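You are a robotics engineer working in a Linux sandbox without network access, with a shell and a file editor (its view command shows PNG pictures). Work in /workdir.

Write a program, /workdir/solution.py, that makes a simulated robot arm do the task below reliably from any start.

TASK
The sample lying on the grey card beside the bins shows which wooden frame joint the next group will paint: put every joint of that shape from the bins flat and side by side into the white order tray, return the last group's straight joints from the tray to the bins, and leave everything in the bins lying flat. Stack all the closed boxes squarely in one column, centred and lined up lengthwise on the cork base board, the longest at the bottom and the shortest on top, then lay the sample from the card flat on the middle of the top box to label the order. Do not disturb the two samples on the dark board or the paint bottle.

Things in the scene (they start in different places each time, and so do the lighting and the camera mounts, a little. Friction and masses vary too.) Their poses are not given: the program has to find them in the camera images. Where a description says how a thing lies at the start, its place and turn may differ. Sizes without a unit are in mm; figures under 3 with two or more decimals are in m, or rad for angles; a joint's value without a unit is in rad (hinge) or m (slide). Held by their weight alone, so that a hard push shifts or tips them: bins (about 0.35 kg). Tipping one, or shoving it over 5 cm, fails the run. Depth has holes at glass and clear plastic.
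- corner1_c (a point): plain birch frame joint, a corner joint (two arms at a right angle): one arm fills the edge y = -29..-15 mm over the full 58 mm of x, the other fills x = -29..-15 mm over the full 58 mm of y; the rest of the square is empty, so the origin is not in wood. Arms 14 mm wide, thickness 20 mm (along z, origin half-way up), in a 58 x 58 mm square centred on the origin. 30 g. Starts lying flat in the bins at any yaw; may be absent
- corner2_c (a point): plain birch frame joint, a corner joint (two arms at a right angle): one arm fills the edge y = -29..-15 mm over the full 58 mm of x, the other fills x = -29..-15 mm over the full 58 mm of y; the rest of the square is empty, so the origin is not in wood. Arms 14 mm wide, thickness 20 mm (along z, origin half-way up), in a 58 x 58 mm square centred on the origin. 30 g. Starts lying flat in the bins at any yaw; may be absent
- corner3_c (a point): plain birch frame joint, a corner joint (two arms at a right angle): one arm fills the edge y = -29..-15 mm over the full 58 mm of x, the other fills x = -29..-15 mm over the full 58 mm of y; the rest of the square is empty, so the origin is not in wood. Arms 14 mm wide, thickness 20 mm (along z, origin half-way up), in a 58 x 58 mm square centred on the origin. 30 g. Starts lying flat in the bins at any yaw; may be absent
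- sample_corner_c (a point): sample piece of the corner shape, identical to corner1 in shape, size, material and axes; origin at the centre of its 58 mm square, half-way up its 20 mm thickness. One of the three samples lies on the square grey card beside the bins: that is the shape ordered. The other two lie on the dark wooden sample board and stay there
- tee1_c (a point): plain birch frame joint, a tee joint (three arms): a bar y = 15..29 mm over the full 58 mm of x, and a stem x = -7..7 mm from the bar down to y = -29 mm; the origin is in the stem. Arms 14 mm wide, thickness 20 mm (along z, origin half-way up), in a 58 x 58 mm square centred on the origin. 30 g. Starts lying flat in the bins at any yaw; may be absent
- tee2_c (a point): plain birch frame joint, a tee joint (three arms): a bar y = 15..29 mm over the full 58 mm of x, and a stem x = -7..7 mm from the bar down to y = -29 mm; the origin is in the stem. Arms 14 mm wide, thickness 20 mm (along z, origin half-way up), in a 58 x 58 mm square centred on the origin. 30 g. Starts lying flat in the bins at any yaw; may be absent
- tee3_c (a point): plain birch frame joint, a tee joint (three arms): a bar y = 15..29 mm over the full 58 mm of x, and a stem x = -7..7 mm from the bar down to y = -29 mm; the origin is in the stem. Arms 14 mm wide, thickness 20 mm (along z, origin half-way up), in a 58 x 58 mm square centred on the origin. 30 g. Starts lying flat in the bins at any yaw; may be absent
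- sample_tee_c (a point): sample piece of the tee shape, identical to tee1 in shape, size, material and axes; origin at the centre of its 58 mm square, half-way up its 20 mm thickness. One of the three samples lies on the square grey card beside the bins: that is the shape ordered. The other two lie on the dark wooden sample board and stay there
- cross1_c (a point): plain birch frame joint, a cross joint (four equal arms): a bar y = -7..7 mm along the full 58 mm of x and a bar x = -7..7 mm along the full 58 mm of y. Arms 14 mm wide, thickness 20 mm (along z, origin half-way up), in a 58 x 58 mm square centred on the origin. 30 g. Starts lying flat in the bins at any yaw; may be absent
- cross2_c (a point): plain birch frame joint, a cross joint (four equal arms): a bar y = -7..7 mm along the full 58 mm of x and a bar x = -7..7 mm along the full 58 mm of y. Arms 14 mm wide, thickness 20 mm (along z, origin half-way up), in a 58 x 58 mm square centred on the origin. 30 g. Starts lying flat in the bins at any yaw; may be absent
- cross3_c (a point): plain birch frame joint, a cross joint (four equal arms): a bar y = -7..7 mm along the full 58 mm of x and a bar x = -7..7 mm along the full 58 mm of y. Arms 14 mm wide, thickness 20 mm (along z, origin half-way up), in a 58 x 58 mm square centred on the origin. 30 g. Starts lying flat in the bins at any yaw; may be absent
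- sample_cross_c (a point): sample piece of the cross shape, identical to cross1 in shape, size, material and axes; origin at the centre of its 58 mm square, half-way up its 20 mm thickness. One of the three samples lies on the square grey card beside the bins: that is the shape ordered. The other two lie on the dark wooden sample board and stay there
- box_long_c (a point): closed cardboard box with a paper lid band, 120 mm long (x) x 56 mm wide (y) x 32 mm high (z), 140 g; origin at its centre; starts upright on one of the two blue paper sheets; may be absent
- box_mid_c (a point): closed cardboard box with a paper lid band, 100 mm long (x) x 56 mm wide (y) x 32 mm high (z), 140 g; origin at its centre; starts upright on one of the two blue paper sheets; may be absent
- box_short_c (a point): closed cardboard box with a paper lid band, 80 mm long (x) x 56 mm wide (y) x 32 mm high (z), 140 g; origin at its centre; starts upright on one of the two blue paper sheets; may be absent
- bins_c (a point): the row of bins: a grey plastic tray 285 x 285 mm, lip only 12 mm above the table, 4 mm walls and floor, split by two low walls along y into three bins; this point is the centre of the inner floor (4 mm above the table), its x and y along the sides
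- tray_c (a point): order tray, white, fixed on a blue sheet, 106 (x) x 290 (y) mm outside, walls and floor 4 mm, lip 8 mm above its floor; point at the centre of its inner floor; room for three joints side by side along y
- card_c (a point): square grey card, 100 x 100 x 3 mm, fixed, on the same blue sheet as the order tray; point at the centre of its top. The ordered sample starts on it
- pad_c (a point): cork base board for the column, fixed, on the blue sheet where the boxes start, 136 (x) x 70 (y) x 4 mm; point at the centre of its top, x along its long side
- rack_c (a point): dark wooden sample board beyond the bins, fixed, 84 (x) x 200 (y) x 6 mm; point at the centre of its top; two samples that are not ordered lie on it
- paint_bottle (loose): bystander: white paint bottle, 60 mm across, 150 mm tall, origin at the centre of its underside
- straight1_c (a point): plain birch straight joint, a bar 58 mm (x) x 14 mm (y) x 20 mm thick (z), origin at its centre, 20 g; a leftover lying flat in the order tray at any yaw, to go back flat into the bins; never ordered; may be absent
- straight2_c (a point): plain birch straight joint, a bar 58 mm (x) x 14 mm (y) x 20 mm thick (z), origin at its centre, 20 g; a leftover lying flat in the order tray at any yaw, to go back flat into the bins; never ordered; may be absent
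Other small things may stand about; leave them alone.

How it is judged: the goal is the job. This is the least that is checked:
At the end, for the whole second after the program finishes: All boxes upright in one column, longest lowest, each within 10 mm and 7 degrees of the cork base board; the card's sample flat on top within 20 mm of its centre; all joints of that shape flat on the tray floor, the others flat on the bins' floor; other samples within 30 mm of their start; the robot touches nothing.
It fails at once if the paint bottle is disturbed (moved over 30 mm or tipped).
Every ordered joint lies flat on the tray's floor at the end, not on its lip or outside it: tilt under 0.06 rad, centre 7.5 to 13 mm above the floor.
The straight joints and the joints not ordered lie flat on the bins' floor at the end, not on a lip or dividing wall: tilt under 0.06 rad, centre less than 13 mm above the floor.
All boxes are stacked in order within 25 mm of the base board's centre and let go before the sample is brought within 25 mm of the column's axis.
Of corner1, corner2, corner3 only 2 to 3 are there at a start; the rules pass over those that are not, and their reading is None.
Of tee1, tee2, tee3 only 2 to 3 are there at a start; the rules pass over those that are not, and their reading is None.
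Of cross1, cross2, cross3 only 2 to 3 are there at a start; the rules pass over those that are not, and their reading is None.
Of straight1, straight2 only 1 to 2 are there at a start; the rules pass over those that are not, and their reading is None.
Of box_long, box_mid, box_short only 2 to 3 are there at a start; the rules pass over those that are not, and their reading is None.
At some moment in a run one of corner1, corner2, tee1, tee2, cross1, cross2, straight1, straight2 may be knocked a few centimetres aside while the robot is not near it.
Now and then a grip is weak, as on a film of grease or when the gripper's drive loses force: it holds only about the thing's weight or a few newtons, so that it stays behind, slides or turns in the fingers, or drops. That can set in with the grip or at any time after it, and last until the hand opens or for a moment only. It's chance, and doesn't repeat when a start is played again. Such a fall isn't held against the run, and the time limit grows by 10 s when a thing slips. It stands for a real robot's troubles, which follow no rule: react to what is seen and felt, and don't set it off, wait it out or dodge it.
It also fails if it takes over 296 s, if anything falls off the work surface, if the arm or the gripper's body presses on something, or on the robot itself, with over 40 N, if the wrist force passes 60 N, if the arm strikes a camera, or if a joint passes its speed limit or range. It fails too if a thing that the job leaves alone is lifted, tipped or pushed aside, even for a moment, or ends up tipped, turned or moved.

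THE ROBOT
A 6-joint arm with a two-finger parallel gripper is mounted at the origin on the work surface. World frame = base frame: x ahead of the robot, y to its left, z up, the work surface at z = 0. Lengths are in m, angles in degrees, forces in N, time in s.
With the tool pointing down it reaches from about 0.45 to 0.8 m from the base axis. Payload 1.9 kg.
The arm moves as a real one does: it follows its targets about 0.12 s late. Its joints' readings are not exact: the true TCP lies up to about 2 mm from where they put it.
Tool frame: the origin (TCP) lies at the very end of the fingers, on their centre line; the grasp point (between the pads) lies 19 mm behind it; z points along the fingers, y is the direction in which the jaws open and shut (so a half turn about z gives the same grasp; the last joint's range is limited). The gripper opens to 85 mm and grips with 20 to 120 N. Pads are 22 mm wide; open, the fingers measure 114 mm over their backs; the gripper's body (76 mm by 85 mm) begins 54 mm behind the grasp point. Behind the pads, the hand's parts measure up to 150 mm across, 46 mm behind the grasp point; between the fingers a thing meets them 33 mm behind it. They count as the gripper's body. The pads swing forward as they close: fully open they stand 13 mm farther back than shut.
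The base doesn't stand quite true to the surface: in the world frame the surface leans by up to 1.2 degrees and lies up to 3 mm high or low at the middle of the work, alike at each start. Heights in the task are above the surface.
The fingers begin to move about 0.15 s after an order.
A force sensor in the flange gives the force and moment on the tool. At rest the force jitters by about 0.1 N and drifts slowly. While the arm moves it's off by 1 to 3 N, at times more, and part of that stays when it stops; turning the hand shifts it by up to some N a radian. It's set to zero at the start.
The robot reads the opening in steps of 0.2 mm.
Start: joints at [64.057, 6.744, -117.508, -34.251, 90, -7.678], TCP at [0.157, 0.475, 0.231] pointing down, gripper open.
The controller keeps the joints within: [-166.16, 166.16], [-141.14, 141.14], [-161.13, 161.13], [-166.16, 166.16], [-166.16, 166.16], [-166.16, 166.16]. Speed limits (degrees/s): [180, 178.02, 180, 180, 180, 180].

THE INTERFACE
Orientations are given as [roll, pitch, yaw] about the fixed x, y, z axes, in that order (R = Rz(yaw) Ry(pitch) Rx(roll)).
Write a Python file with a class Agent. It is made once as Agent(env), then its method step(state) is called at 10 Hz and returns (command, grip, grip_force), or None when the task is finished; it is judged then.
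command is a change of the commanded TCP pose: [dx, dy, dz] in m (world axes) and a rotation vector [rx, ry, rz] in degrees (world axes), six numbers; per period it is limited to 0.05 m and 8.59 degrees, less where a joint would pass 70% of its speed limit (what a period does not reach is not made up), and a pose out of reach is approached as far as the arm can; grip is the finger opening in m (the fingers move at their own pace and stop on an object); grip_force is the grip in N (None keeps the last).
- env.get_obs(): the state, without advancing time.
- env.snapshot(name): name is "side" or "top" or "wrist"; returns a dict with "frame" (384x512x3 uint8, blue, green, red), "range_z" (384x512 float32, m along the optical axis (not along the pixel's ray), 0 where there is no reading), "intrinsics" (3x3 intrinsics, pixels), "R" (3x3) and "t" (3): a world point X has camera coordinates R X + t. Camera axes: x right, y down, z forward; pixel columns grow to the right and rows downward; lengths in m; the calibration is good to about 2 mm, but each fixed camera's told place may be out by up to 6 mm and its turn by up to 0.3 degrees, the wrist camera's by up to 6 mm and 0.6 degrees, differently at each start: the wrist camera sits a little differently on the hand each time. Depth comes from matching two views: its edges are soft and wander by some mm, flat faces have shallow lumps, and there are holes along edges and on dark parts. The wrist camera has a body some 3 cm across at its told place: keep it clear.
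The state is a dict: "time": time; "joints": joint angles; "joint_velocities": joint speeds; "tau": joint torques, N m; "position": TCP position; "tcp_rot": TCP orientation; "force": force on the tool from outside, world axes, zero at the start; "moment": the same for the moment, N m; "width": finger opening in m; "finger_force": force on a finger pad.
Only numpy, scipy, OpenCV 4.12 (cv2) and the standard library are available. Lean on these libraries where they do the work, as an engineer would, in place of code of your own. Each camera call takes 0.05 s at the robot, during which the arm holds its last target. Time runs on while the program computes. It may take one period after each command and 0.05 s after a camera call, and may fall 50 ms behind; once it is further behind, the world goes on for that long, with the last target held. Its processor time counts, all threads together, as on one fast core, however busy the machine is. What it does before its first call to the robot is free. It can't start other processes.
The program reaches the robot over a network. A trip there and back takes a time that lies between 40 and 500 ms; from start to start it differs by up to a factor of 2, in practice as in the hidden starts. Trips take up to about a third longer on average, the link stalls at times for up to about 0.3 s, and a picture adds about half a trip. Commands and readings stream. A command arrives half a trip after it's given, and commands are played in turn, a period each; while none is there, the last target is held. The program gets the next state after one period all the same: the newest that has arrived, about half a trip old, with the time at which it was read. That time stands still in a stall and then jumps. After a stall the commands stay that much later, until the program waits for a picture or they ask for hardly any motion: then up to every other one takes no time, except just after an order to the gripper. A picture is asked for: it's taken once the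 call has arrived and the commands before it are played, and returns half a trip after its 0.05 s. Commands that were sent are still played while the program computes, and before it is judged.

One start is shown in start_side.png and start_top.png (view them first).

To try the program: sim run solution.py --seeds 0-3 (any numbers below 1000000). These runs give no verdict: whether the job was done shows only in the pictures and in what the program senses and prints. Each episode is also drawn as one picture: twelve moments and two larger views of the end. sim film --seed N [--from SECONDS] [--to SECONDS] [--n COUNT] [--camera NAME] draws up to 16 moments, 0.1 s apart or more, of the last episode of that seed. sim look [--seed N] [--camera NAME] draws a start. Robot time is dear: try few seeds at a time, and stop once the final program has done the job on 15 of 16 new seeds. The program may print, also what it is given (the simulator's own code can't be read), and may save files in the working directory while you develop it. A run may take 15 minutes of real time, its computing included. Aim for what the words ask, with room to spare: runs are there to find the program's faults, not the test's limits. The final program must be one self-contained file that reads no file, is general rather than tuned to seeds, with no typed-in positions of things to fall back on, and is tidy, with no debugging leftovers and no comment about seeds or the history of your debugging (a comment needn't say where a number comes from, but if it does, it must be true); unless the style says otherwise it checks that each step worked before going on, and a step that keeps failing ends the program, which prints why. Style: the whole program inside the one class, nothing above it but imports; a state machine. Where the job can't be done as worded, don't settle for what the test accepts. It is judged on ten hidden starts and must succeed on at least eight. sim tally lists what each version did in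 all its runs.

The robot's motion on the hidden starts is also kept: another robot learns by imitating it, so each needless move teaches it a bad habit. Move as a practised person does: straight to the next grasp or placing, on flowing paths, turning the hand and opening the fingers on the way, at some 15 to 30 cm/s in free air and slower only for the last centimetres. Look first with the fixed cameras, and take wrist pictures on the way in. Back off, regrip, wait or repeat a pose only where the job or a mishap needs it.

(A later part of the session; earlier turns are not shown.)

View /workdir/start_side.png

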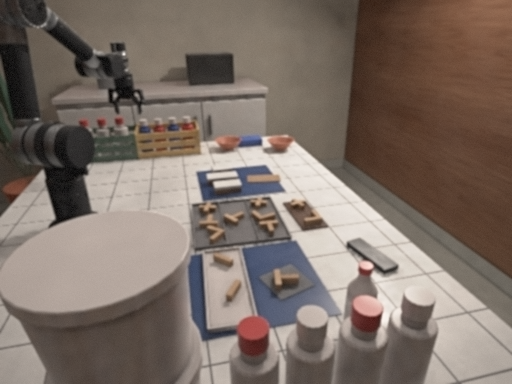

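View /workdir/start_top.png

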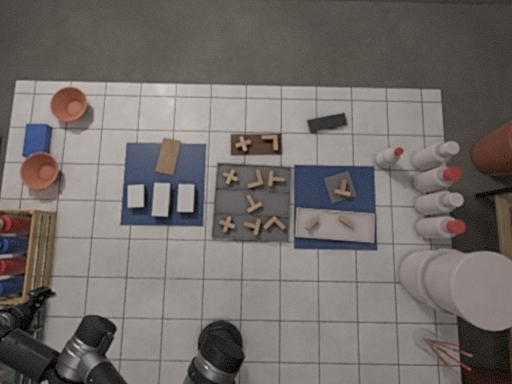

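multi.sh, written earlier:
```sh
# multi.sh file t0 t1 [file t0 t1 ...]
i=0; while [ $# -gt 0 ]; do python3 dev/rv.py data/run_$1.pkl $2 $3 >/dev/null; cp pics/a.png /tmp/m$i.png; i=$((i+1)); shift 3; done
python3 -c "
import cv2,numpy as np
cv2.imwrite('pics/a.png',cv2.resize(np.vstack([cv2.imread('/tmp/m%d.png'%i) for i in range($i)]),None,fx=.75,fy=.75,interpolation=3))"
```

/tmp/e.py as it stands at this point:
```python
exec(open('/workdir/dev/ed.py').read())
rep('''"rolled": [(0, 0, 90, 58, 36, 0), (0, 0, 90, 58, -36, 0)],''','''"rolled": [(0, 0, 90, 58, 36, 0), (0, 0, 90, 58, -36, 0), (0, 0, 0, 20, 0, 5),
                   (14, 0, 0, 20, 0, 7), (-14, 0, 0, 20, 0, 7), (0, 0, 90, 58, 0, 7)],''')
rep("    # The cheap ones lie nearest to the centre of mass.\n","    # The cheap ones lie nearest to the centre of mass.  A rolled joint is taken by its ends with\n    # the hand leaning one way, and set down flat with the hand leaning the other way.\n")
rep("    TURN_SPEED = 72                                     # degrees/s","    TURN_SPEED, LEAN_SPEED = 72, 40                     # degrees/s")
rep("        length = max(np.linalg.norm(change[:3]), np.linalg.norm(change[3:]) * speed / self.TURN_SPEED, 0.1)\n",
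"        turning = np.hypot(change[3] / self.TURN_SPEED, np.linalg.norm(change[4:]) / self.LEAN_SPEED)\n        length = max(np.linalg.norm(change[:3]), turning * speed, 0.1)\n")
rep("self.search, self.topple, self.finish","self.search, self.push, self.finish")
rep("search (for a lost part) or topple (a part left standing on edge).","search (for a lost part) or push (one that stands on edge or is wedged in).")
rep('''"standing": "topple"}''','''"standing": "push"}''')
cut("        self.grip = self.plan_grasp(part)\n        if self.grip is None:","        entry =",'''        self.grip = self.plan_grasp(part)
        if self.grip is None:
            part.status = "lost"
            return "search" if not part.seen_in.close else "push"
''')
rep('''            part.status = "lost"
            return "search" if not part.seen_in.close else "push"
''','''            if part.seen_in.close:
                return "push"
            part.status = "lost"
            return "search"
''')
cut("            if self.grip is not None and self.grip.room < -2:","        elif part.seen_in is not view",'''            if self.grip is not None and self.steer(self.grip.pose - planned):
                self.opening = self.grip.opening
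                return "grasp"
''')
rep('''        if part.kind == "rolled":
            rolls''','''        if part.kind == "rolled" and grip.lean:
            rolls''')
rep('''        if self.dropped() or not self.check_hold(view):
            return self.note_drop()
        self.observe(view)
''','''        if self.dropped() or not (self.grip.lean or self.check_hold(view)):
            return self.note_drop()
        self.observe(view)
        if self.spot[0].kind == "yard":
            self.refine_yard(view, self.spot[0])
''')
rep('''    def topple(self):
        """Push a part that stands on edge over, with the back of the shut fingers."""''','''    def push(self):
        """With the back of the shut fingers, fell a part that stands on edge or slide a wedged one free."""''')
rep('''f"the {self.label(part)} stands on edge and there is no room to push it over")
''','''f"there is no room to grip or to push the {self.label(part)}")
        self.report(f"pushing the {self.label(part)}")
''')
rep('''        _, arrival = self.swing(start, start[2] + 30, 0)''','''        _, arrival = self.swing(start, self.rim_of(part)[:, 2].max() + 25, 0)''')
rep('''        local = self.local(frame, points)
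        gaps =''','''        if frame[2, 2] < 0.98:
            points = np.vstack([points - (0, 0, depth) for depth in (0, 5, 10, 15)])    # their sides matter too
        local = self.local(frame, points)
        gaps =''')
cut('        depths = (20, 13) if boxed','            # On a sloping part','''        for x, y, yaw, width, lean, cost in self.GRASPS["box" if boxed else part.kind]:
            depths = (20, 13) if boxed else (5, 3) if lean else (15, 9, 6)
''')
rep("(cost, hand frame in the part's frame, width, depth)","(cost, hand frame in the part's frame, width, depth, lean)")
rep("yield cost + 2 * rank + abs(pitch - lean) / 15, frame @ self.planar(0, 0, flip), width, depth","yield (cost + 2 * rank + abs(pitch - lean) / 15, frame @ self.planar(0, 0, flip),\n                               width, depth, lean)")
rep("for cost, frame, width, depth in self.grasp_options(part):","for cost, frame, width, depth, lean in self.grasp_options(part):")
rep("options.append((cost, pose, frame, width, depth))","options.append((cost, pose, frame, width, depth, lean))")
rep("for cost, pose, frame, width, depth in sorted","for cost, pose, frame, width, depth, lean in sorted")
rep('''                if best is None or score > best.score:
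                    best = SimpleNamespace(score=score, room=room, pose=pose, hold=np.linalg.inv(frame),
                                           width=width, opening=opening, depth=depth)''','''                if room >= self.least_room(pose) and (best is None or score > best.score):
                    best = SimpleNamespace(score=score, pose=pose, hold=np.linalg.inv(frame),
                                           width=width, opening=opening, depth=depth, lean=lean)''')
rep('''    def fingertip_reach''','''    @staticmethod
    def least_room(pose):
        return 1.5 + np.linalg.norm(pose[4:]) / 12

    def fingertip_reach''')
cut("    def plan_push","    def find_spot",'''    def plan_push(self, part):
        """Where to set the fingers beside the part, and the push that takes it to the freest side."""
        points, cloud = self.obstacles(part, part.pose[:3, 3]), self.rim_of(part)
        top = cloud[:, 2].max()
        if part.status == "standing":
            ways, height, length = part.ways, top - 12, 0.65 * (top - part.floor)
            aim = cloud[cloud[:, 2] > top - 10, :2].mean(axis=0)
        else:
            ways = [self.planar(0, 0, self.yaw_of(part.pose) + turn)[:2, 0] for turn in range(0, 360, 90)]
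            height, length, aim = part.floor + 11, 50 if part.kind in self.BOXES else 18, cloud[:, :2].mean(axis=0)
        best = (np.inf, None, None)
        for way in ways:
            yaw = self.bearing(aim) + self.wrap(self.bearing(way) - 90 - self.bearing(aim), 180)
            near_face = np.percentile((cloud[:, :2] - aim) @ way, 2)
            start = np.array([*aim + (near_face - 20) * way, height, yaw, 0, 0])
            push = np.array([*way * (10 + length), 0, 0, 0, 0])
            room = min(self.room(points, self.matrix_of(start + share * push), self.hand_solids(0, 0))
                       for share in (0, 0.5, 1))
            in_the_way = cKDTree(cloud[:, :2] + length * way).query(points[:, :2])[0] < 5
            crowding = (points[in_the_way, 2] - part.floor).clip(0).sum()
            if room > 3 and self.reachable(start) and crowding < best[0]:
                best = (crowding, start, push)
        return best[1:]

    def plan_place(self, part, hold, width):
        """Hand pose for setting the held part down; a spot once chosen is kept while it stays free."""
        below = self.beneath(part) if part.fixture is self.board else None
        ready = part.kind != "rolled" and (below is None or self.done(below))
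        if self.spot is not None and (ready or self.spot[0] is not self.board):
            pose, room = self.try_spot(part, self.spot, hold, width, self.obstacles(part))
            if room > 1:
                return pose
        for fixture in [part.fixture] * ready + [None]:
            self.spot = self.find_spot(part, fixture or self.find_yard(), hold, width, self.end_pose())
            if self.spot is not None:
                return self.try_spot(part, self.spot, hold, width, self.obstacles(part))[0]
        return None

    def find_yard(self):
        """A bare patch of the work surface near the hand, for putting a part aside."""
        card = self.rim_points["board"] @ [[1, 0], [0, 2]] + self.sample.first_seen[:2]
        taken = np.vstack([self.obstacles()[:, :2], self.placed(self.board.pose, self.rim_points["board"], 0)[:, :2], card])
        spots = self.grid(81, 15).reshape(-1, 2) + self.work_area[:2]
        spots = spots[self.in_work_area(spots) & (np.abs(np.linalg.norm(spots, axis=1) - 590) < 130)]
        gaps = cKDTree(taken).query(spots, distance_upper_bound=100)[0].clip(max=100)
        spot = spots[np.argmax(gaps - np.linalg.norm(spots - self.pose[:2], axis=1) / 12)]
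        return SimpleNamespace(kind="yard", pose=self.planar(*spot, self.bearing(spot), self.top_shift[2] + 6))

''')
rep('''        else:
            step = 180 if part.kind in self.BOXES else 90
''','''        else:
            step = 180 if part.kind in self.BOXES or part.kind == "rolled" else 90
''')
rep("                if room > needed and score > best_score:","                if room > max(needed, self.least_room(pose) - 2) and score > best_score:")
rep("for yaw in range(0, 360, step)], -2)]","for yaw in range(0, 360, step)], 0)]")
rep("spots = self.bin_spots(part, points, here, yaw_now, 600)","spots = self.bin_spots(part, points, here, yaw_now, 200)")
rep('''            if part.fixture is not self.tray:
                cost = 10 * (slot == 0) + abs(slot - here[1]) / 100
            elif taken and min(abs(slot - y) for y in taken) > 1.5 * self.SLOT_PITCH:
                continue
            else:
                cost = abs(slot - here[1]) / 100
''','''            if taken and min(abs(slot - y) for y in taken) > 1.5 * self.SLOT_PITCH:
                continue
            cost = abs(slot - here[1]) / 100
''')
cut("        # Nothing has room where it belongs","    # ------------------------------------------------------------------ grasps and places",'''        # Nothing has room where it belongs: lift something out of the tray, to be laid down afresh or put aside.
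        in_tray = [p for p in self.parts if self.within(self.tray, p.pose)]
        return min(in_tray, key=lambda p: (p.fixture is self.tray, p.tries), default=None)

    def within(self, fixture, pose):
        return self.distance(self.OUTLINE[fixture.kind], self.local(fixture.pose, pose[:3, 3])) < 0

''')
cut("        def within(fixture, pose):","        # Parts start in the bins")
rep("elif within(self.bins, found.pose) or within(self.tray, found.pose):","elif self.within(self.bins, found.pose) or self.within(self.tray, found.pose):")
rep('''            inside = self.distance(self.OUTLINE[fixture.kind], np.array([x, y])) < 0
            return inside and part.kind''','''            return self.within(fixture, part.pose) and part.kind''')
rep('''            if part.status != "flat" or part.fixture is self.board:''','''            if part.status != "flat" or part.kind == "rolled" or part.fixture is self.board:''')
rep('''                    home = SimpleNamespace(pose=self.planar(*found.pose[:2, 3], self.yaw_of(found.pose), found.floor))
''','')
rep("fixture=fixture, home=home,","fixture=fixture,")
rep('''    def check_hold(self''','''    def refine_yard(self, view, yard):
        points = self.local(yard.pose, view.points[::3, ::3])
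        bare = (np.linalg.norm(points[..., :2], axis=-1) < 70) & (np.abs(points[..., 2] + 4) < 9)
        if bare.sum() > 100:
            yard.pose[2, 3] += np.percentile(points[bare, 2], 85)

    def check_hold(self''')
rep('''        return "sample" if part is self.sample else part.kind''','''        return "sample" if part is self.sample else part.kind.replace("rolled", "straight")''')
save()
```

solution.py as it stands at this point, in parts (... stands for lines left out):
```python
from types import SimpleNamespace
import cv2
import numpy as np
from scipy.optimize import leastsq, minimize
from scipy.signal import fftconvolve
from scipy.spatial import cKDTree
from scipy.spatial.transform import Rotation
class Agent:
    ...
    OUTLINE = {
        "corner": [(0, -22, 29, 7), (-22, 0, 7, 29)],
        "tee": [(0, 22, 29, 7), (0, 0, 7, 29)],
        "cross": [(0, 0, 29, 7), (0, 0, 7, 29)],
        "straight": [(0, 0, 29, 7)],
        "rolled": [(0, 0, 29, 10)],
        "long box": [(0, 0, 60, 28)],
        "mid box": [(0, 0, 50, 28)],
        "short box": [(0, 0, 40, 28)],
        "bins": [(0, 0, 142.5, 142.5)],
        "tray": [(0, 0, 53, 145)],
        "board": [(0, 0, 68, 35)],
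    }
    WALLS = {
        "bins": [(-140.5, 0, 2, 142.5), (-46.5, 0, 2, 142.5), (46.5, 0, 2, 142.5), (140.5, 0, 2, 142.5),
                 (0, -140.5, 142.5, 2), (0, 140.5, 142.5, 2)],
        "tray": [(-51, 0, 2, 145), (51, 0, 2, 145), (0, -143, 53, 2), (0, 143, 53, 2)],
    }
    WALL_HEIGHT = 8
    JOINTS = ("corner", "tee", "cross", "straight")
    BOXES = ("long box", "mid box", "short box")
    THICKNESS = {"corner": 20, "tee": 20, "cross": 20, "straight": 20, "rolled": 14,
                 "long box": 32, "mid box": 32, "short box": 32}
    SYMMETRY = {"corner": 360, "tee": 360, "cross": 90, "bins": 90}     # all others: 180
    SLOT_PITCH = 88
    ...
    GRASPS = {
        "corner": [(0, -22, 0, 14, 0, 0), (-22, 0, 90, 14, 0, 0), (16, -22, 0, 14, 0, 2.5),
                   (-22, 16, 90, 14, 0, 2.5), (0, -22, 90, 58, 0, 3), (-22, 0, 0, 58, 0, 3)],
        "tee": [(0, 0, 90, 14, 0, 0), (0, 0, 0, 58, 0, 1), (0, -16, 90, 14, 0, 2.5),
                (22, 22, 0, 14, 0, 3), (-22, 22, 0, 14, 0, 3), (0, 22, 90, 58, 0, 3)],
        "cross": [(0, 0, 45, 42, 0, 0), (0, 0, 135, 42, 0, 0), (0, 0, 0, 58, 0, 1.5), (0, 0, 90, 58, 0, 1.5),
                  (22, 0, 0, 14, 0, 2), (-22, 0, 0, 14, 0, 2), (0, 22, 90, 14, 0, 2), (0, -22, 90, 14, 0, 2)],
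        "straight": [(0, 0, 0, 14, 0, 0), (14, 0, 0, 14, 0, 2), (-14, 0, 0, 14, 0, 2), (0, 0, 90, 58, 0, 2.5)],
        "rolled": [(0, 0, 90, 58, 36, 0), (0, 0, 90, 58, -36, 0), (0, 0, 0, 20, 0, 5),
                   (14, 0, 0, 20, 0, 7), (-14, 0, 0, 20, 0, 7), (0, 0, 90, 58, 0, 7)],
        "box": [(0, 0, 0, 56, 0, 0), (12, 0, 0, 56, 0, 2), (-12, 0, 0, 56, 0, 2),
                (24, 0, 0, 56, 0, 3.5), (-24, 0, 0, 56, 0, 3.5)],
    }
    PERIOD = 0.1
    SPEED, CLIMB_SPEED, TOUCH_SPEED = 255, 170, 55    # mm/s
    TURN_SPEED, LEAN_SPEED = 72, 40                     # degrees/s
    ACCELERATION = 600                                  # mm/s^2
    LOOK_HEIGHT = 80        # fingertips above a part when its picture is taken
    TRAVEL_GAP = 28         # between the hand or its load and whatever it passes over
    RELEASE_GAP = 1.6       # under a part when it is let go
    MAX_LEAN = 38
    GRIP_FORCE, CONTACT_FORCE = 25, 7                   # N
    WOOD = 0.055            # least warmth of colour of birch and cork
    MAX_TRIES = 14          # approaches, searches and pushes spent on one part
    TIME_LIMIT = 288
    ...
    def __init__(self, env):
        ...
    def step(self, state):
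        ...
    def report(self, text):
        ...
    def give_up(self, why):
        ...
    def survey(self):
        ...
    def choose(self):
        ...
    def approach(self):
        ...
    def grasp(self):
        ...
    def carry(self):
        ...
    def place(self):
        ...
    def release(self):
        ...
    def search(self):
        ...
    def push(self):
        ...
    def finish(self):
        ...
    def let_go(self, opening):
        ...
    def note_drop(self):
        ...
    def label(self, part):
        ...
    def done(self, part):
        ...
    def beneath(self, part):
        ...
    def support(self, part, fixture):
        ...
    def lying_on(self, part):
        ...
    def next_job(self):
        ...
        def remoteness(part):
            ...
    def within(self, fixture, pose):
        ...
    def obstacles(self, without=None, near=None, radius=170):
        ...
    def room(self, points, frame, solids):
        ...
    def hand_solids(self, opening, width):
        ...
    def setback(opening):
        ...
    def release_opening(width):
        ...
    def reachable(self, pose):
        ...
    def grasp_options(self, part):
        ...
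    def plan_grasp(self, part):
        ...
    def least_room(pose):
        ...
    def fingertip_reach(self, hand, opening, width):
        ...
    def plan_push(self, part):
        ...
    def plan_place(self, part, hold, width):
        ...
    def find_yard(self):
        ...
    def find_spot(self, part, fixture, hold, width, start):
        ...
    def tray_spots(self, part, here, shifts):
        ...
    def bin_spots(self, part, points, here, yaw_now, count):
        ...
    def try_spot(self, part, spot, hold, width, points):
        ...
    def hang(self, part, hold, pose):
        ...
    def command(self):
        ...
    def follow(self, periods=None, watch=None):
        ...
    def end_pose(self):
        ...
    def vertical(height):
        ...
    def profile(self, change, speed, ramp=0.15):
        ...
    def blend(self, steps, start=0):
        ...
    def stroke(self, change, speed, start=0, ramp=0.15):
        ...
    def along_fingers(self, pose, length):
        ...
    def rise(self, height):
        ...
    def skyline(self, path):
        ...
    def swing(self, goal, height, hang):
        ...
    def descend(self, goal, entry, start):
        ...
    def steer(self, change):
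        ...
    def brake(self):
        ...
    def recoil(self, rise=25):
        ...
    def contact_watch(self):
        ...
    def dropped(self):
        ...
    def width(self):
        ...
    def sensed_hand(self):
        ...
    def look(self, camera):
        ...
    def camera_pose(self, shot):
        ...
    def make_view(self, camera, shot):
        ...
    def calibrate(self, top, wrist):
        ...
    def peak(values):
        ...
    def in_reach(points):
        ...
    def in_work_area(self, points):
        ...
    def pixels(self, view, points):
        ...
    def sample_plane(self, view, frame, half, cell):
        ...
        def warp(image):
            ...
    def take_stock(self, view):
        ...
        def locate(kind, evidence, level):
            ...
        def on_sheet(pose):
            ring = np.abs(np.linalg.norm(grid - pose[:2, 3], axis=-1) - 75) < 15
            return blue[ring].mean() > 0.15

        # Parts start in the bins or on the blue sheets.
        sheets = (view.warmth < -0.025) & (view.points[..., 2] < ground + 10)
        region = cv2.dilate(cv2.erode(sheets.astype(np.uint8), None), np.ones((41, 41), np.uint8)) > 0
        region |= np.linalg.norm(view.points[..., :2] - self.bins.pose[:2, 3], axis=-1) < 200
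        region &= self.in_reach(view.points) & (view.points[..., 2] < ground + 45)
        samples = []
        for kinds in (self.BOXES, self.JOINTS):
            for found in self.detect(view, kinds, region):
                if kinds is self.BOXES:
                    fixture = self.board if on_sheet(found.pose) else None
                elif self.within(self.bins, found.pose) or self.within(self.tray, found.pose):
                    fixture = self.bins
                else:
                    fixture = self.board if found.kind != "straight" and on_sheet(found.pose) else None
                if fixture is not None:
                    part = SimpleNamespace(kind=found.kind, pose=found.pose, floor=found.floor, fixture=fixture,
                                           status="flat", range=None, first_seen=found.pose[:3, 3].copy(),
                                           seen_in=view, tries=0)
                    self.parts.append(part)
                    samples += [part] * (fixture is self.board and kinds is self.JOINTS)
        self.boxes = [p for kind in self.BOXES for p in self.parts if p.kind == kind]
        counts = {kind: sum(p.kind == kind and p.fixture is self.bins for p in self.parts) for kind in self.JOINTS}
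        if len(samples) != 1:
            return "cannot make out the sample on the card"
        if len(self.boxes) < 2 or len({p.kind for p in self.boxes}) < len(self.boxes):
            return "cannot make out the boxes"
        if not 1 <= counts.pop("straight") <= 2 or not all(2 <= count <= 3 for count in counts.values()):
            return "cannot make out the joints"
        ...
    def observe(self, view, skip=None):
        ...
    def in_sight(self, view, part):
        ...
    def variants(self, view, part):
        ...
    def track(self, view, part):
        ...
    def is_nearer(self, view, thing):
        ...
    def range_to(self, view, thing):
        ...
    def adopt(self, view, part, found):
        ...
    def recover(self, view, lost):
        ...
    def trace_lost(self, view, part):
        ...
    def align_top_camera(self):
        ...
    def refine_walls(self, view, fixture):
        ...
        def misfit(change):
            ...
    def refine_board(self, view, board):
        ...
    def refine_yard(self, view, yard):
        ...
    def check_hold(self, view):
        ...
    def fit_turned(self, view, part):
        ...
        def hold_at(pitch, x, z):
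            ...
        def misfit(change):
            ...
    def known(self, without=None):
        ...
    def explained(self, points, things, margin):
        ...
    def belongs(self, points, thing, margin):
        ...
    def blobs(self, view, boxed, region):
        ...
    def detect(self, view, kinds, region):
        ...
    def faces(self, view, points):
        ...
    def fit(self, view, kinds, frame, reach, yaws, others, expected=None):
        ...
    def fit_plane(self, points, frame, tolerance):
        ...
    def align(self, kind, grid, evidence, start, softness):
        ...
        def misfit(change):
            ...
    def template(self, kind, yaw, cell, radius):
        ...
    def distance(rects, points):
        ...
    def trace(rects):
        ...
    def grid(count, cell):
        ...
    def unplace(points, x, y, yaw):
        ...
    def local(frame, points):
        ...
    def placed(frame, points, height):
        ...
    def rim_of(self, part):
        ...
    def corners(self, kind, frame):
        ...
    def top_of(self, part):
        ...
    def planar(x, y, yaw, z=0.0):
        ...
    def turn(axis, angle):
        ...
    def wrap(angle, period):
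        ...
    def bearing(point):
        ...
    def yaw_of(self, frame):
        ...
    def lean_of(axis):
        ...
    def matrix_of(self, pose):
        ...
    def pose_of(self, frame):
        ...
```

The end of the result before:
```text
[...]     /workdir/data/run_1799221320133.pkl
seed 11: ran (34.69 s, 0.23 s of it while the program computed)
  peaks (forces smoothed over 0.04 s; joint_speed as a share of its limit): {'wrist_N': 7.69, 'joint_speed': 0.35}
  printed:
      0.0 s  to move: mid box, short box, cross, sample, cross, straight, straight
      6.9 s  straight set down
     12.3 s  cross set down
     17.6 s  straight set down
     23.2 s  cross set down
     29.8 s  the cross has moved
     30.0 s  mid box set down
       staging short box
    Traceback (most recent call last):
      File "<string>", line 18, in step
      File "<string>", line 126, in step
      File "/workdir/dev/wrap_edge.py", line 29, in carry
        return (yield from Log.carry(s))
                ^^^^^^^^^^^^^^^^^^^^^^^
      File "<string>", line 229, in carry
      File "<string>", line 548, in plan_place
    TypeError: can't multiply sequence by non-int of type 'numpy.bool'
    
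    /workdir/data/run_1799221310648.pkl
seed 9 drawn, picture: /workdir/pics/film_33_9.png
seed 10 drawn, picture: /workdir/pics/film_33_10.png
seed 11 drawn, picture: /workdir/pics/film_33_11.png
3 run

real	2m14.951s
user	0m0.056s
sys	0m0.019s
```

```bash
cd /workdir; export OMP_NUM_THREADS=1 OPENBLAS_NUM_THREADS=1; cat > /tmp/e.py <<'E'
exec(open('/workdir/dev/ed.py').read())
rep("for fixture in [part.fixture] * ready + [None]:","for fixture in (part.fixture, None) if ready else (None,):")
rep("                    samples += [part] * (fixture is self.board and kinds is self.JOINTS)\n","")
rep("        samples = []\n","")
rep("        counts = {kind","        samples = [p for p in self.parts if p.fixture is self.board and p.kind in self.JOINTS]\n        counts = {kind")
save()
E
python3 /tmp/e.py; bash dev/multi.sh 1799221320133 7 41
```

View /workdir/pics/a.png

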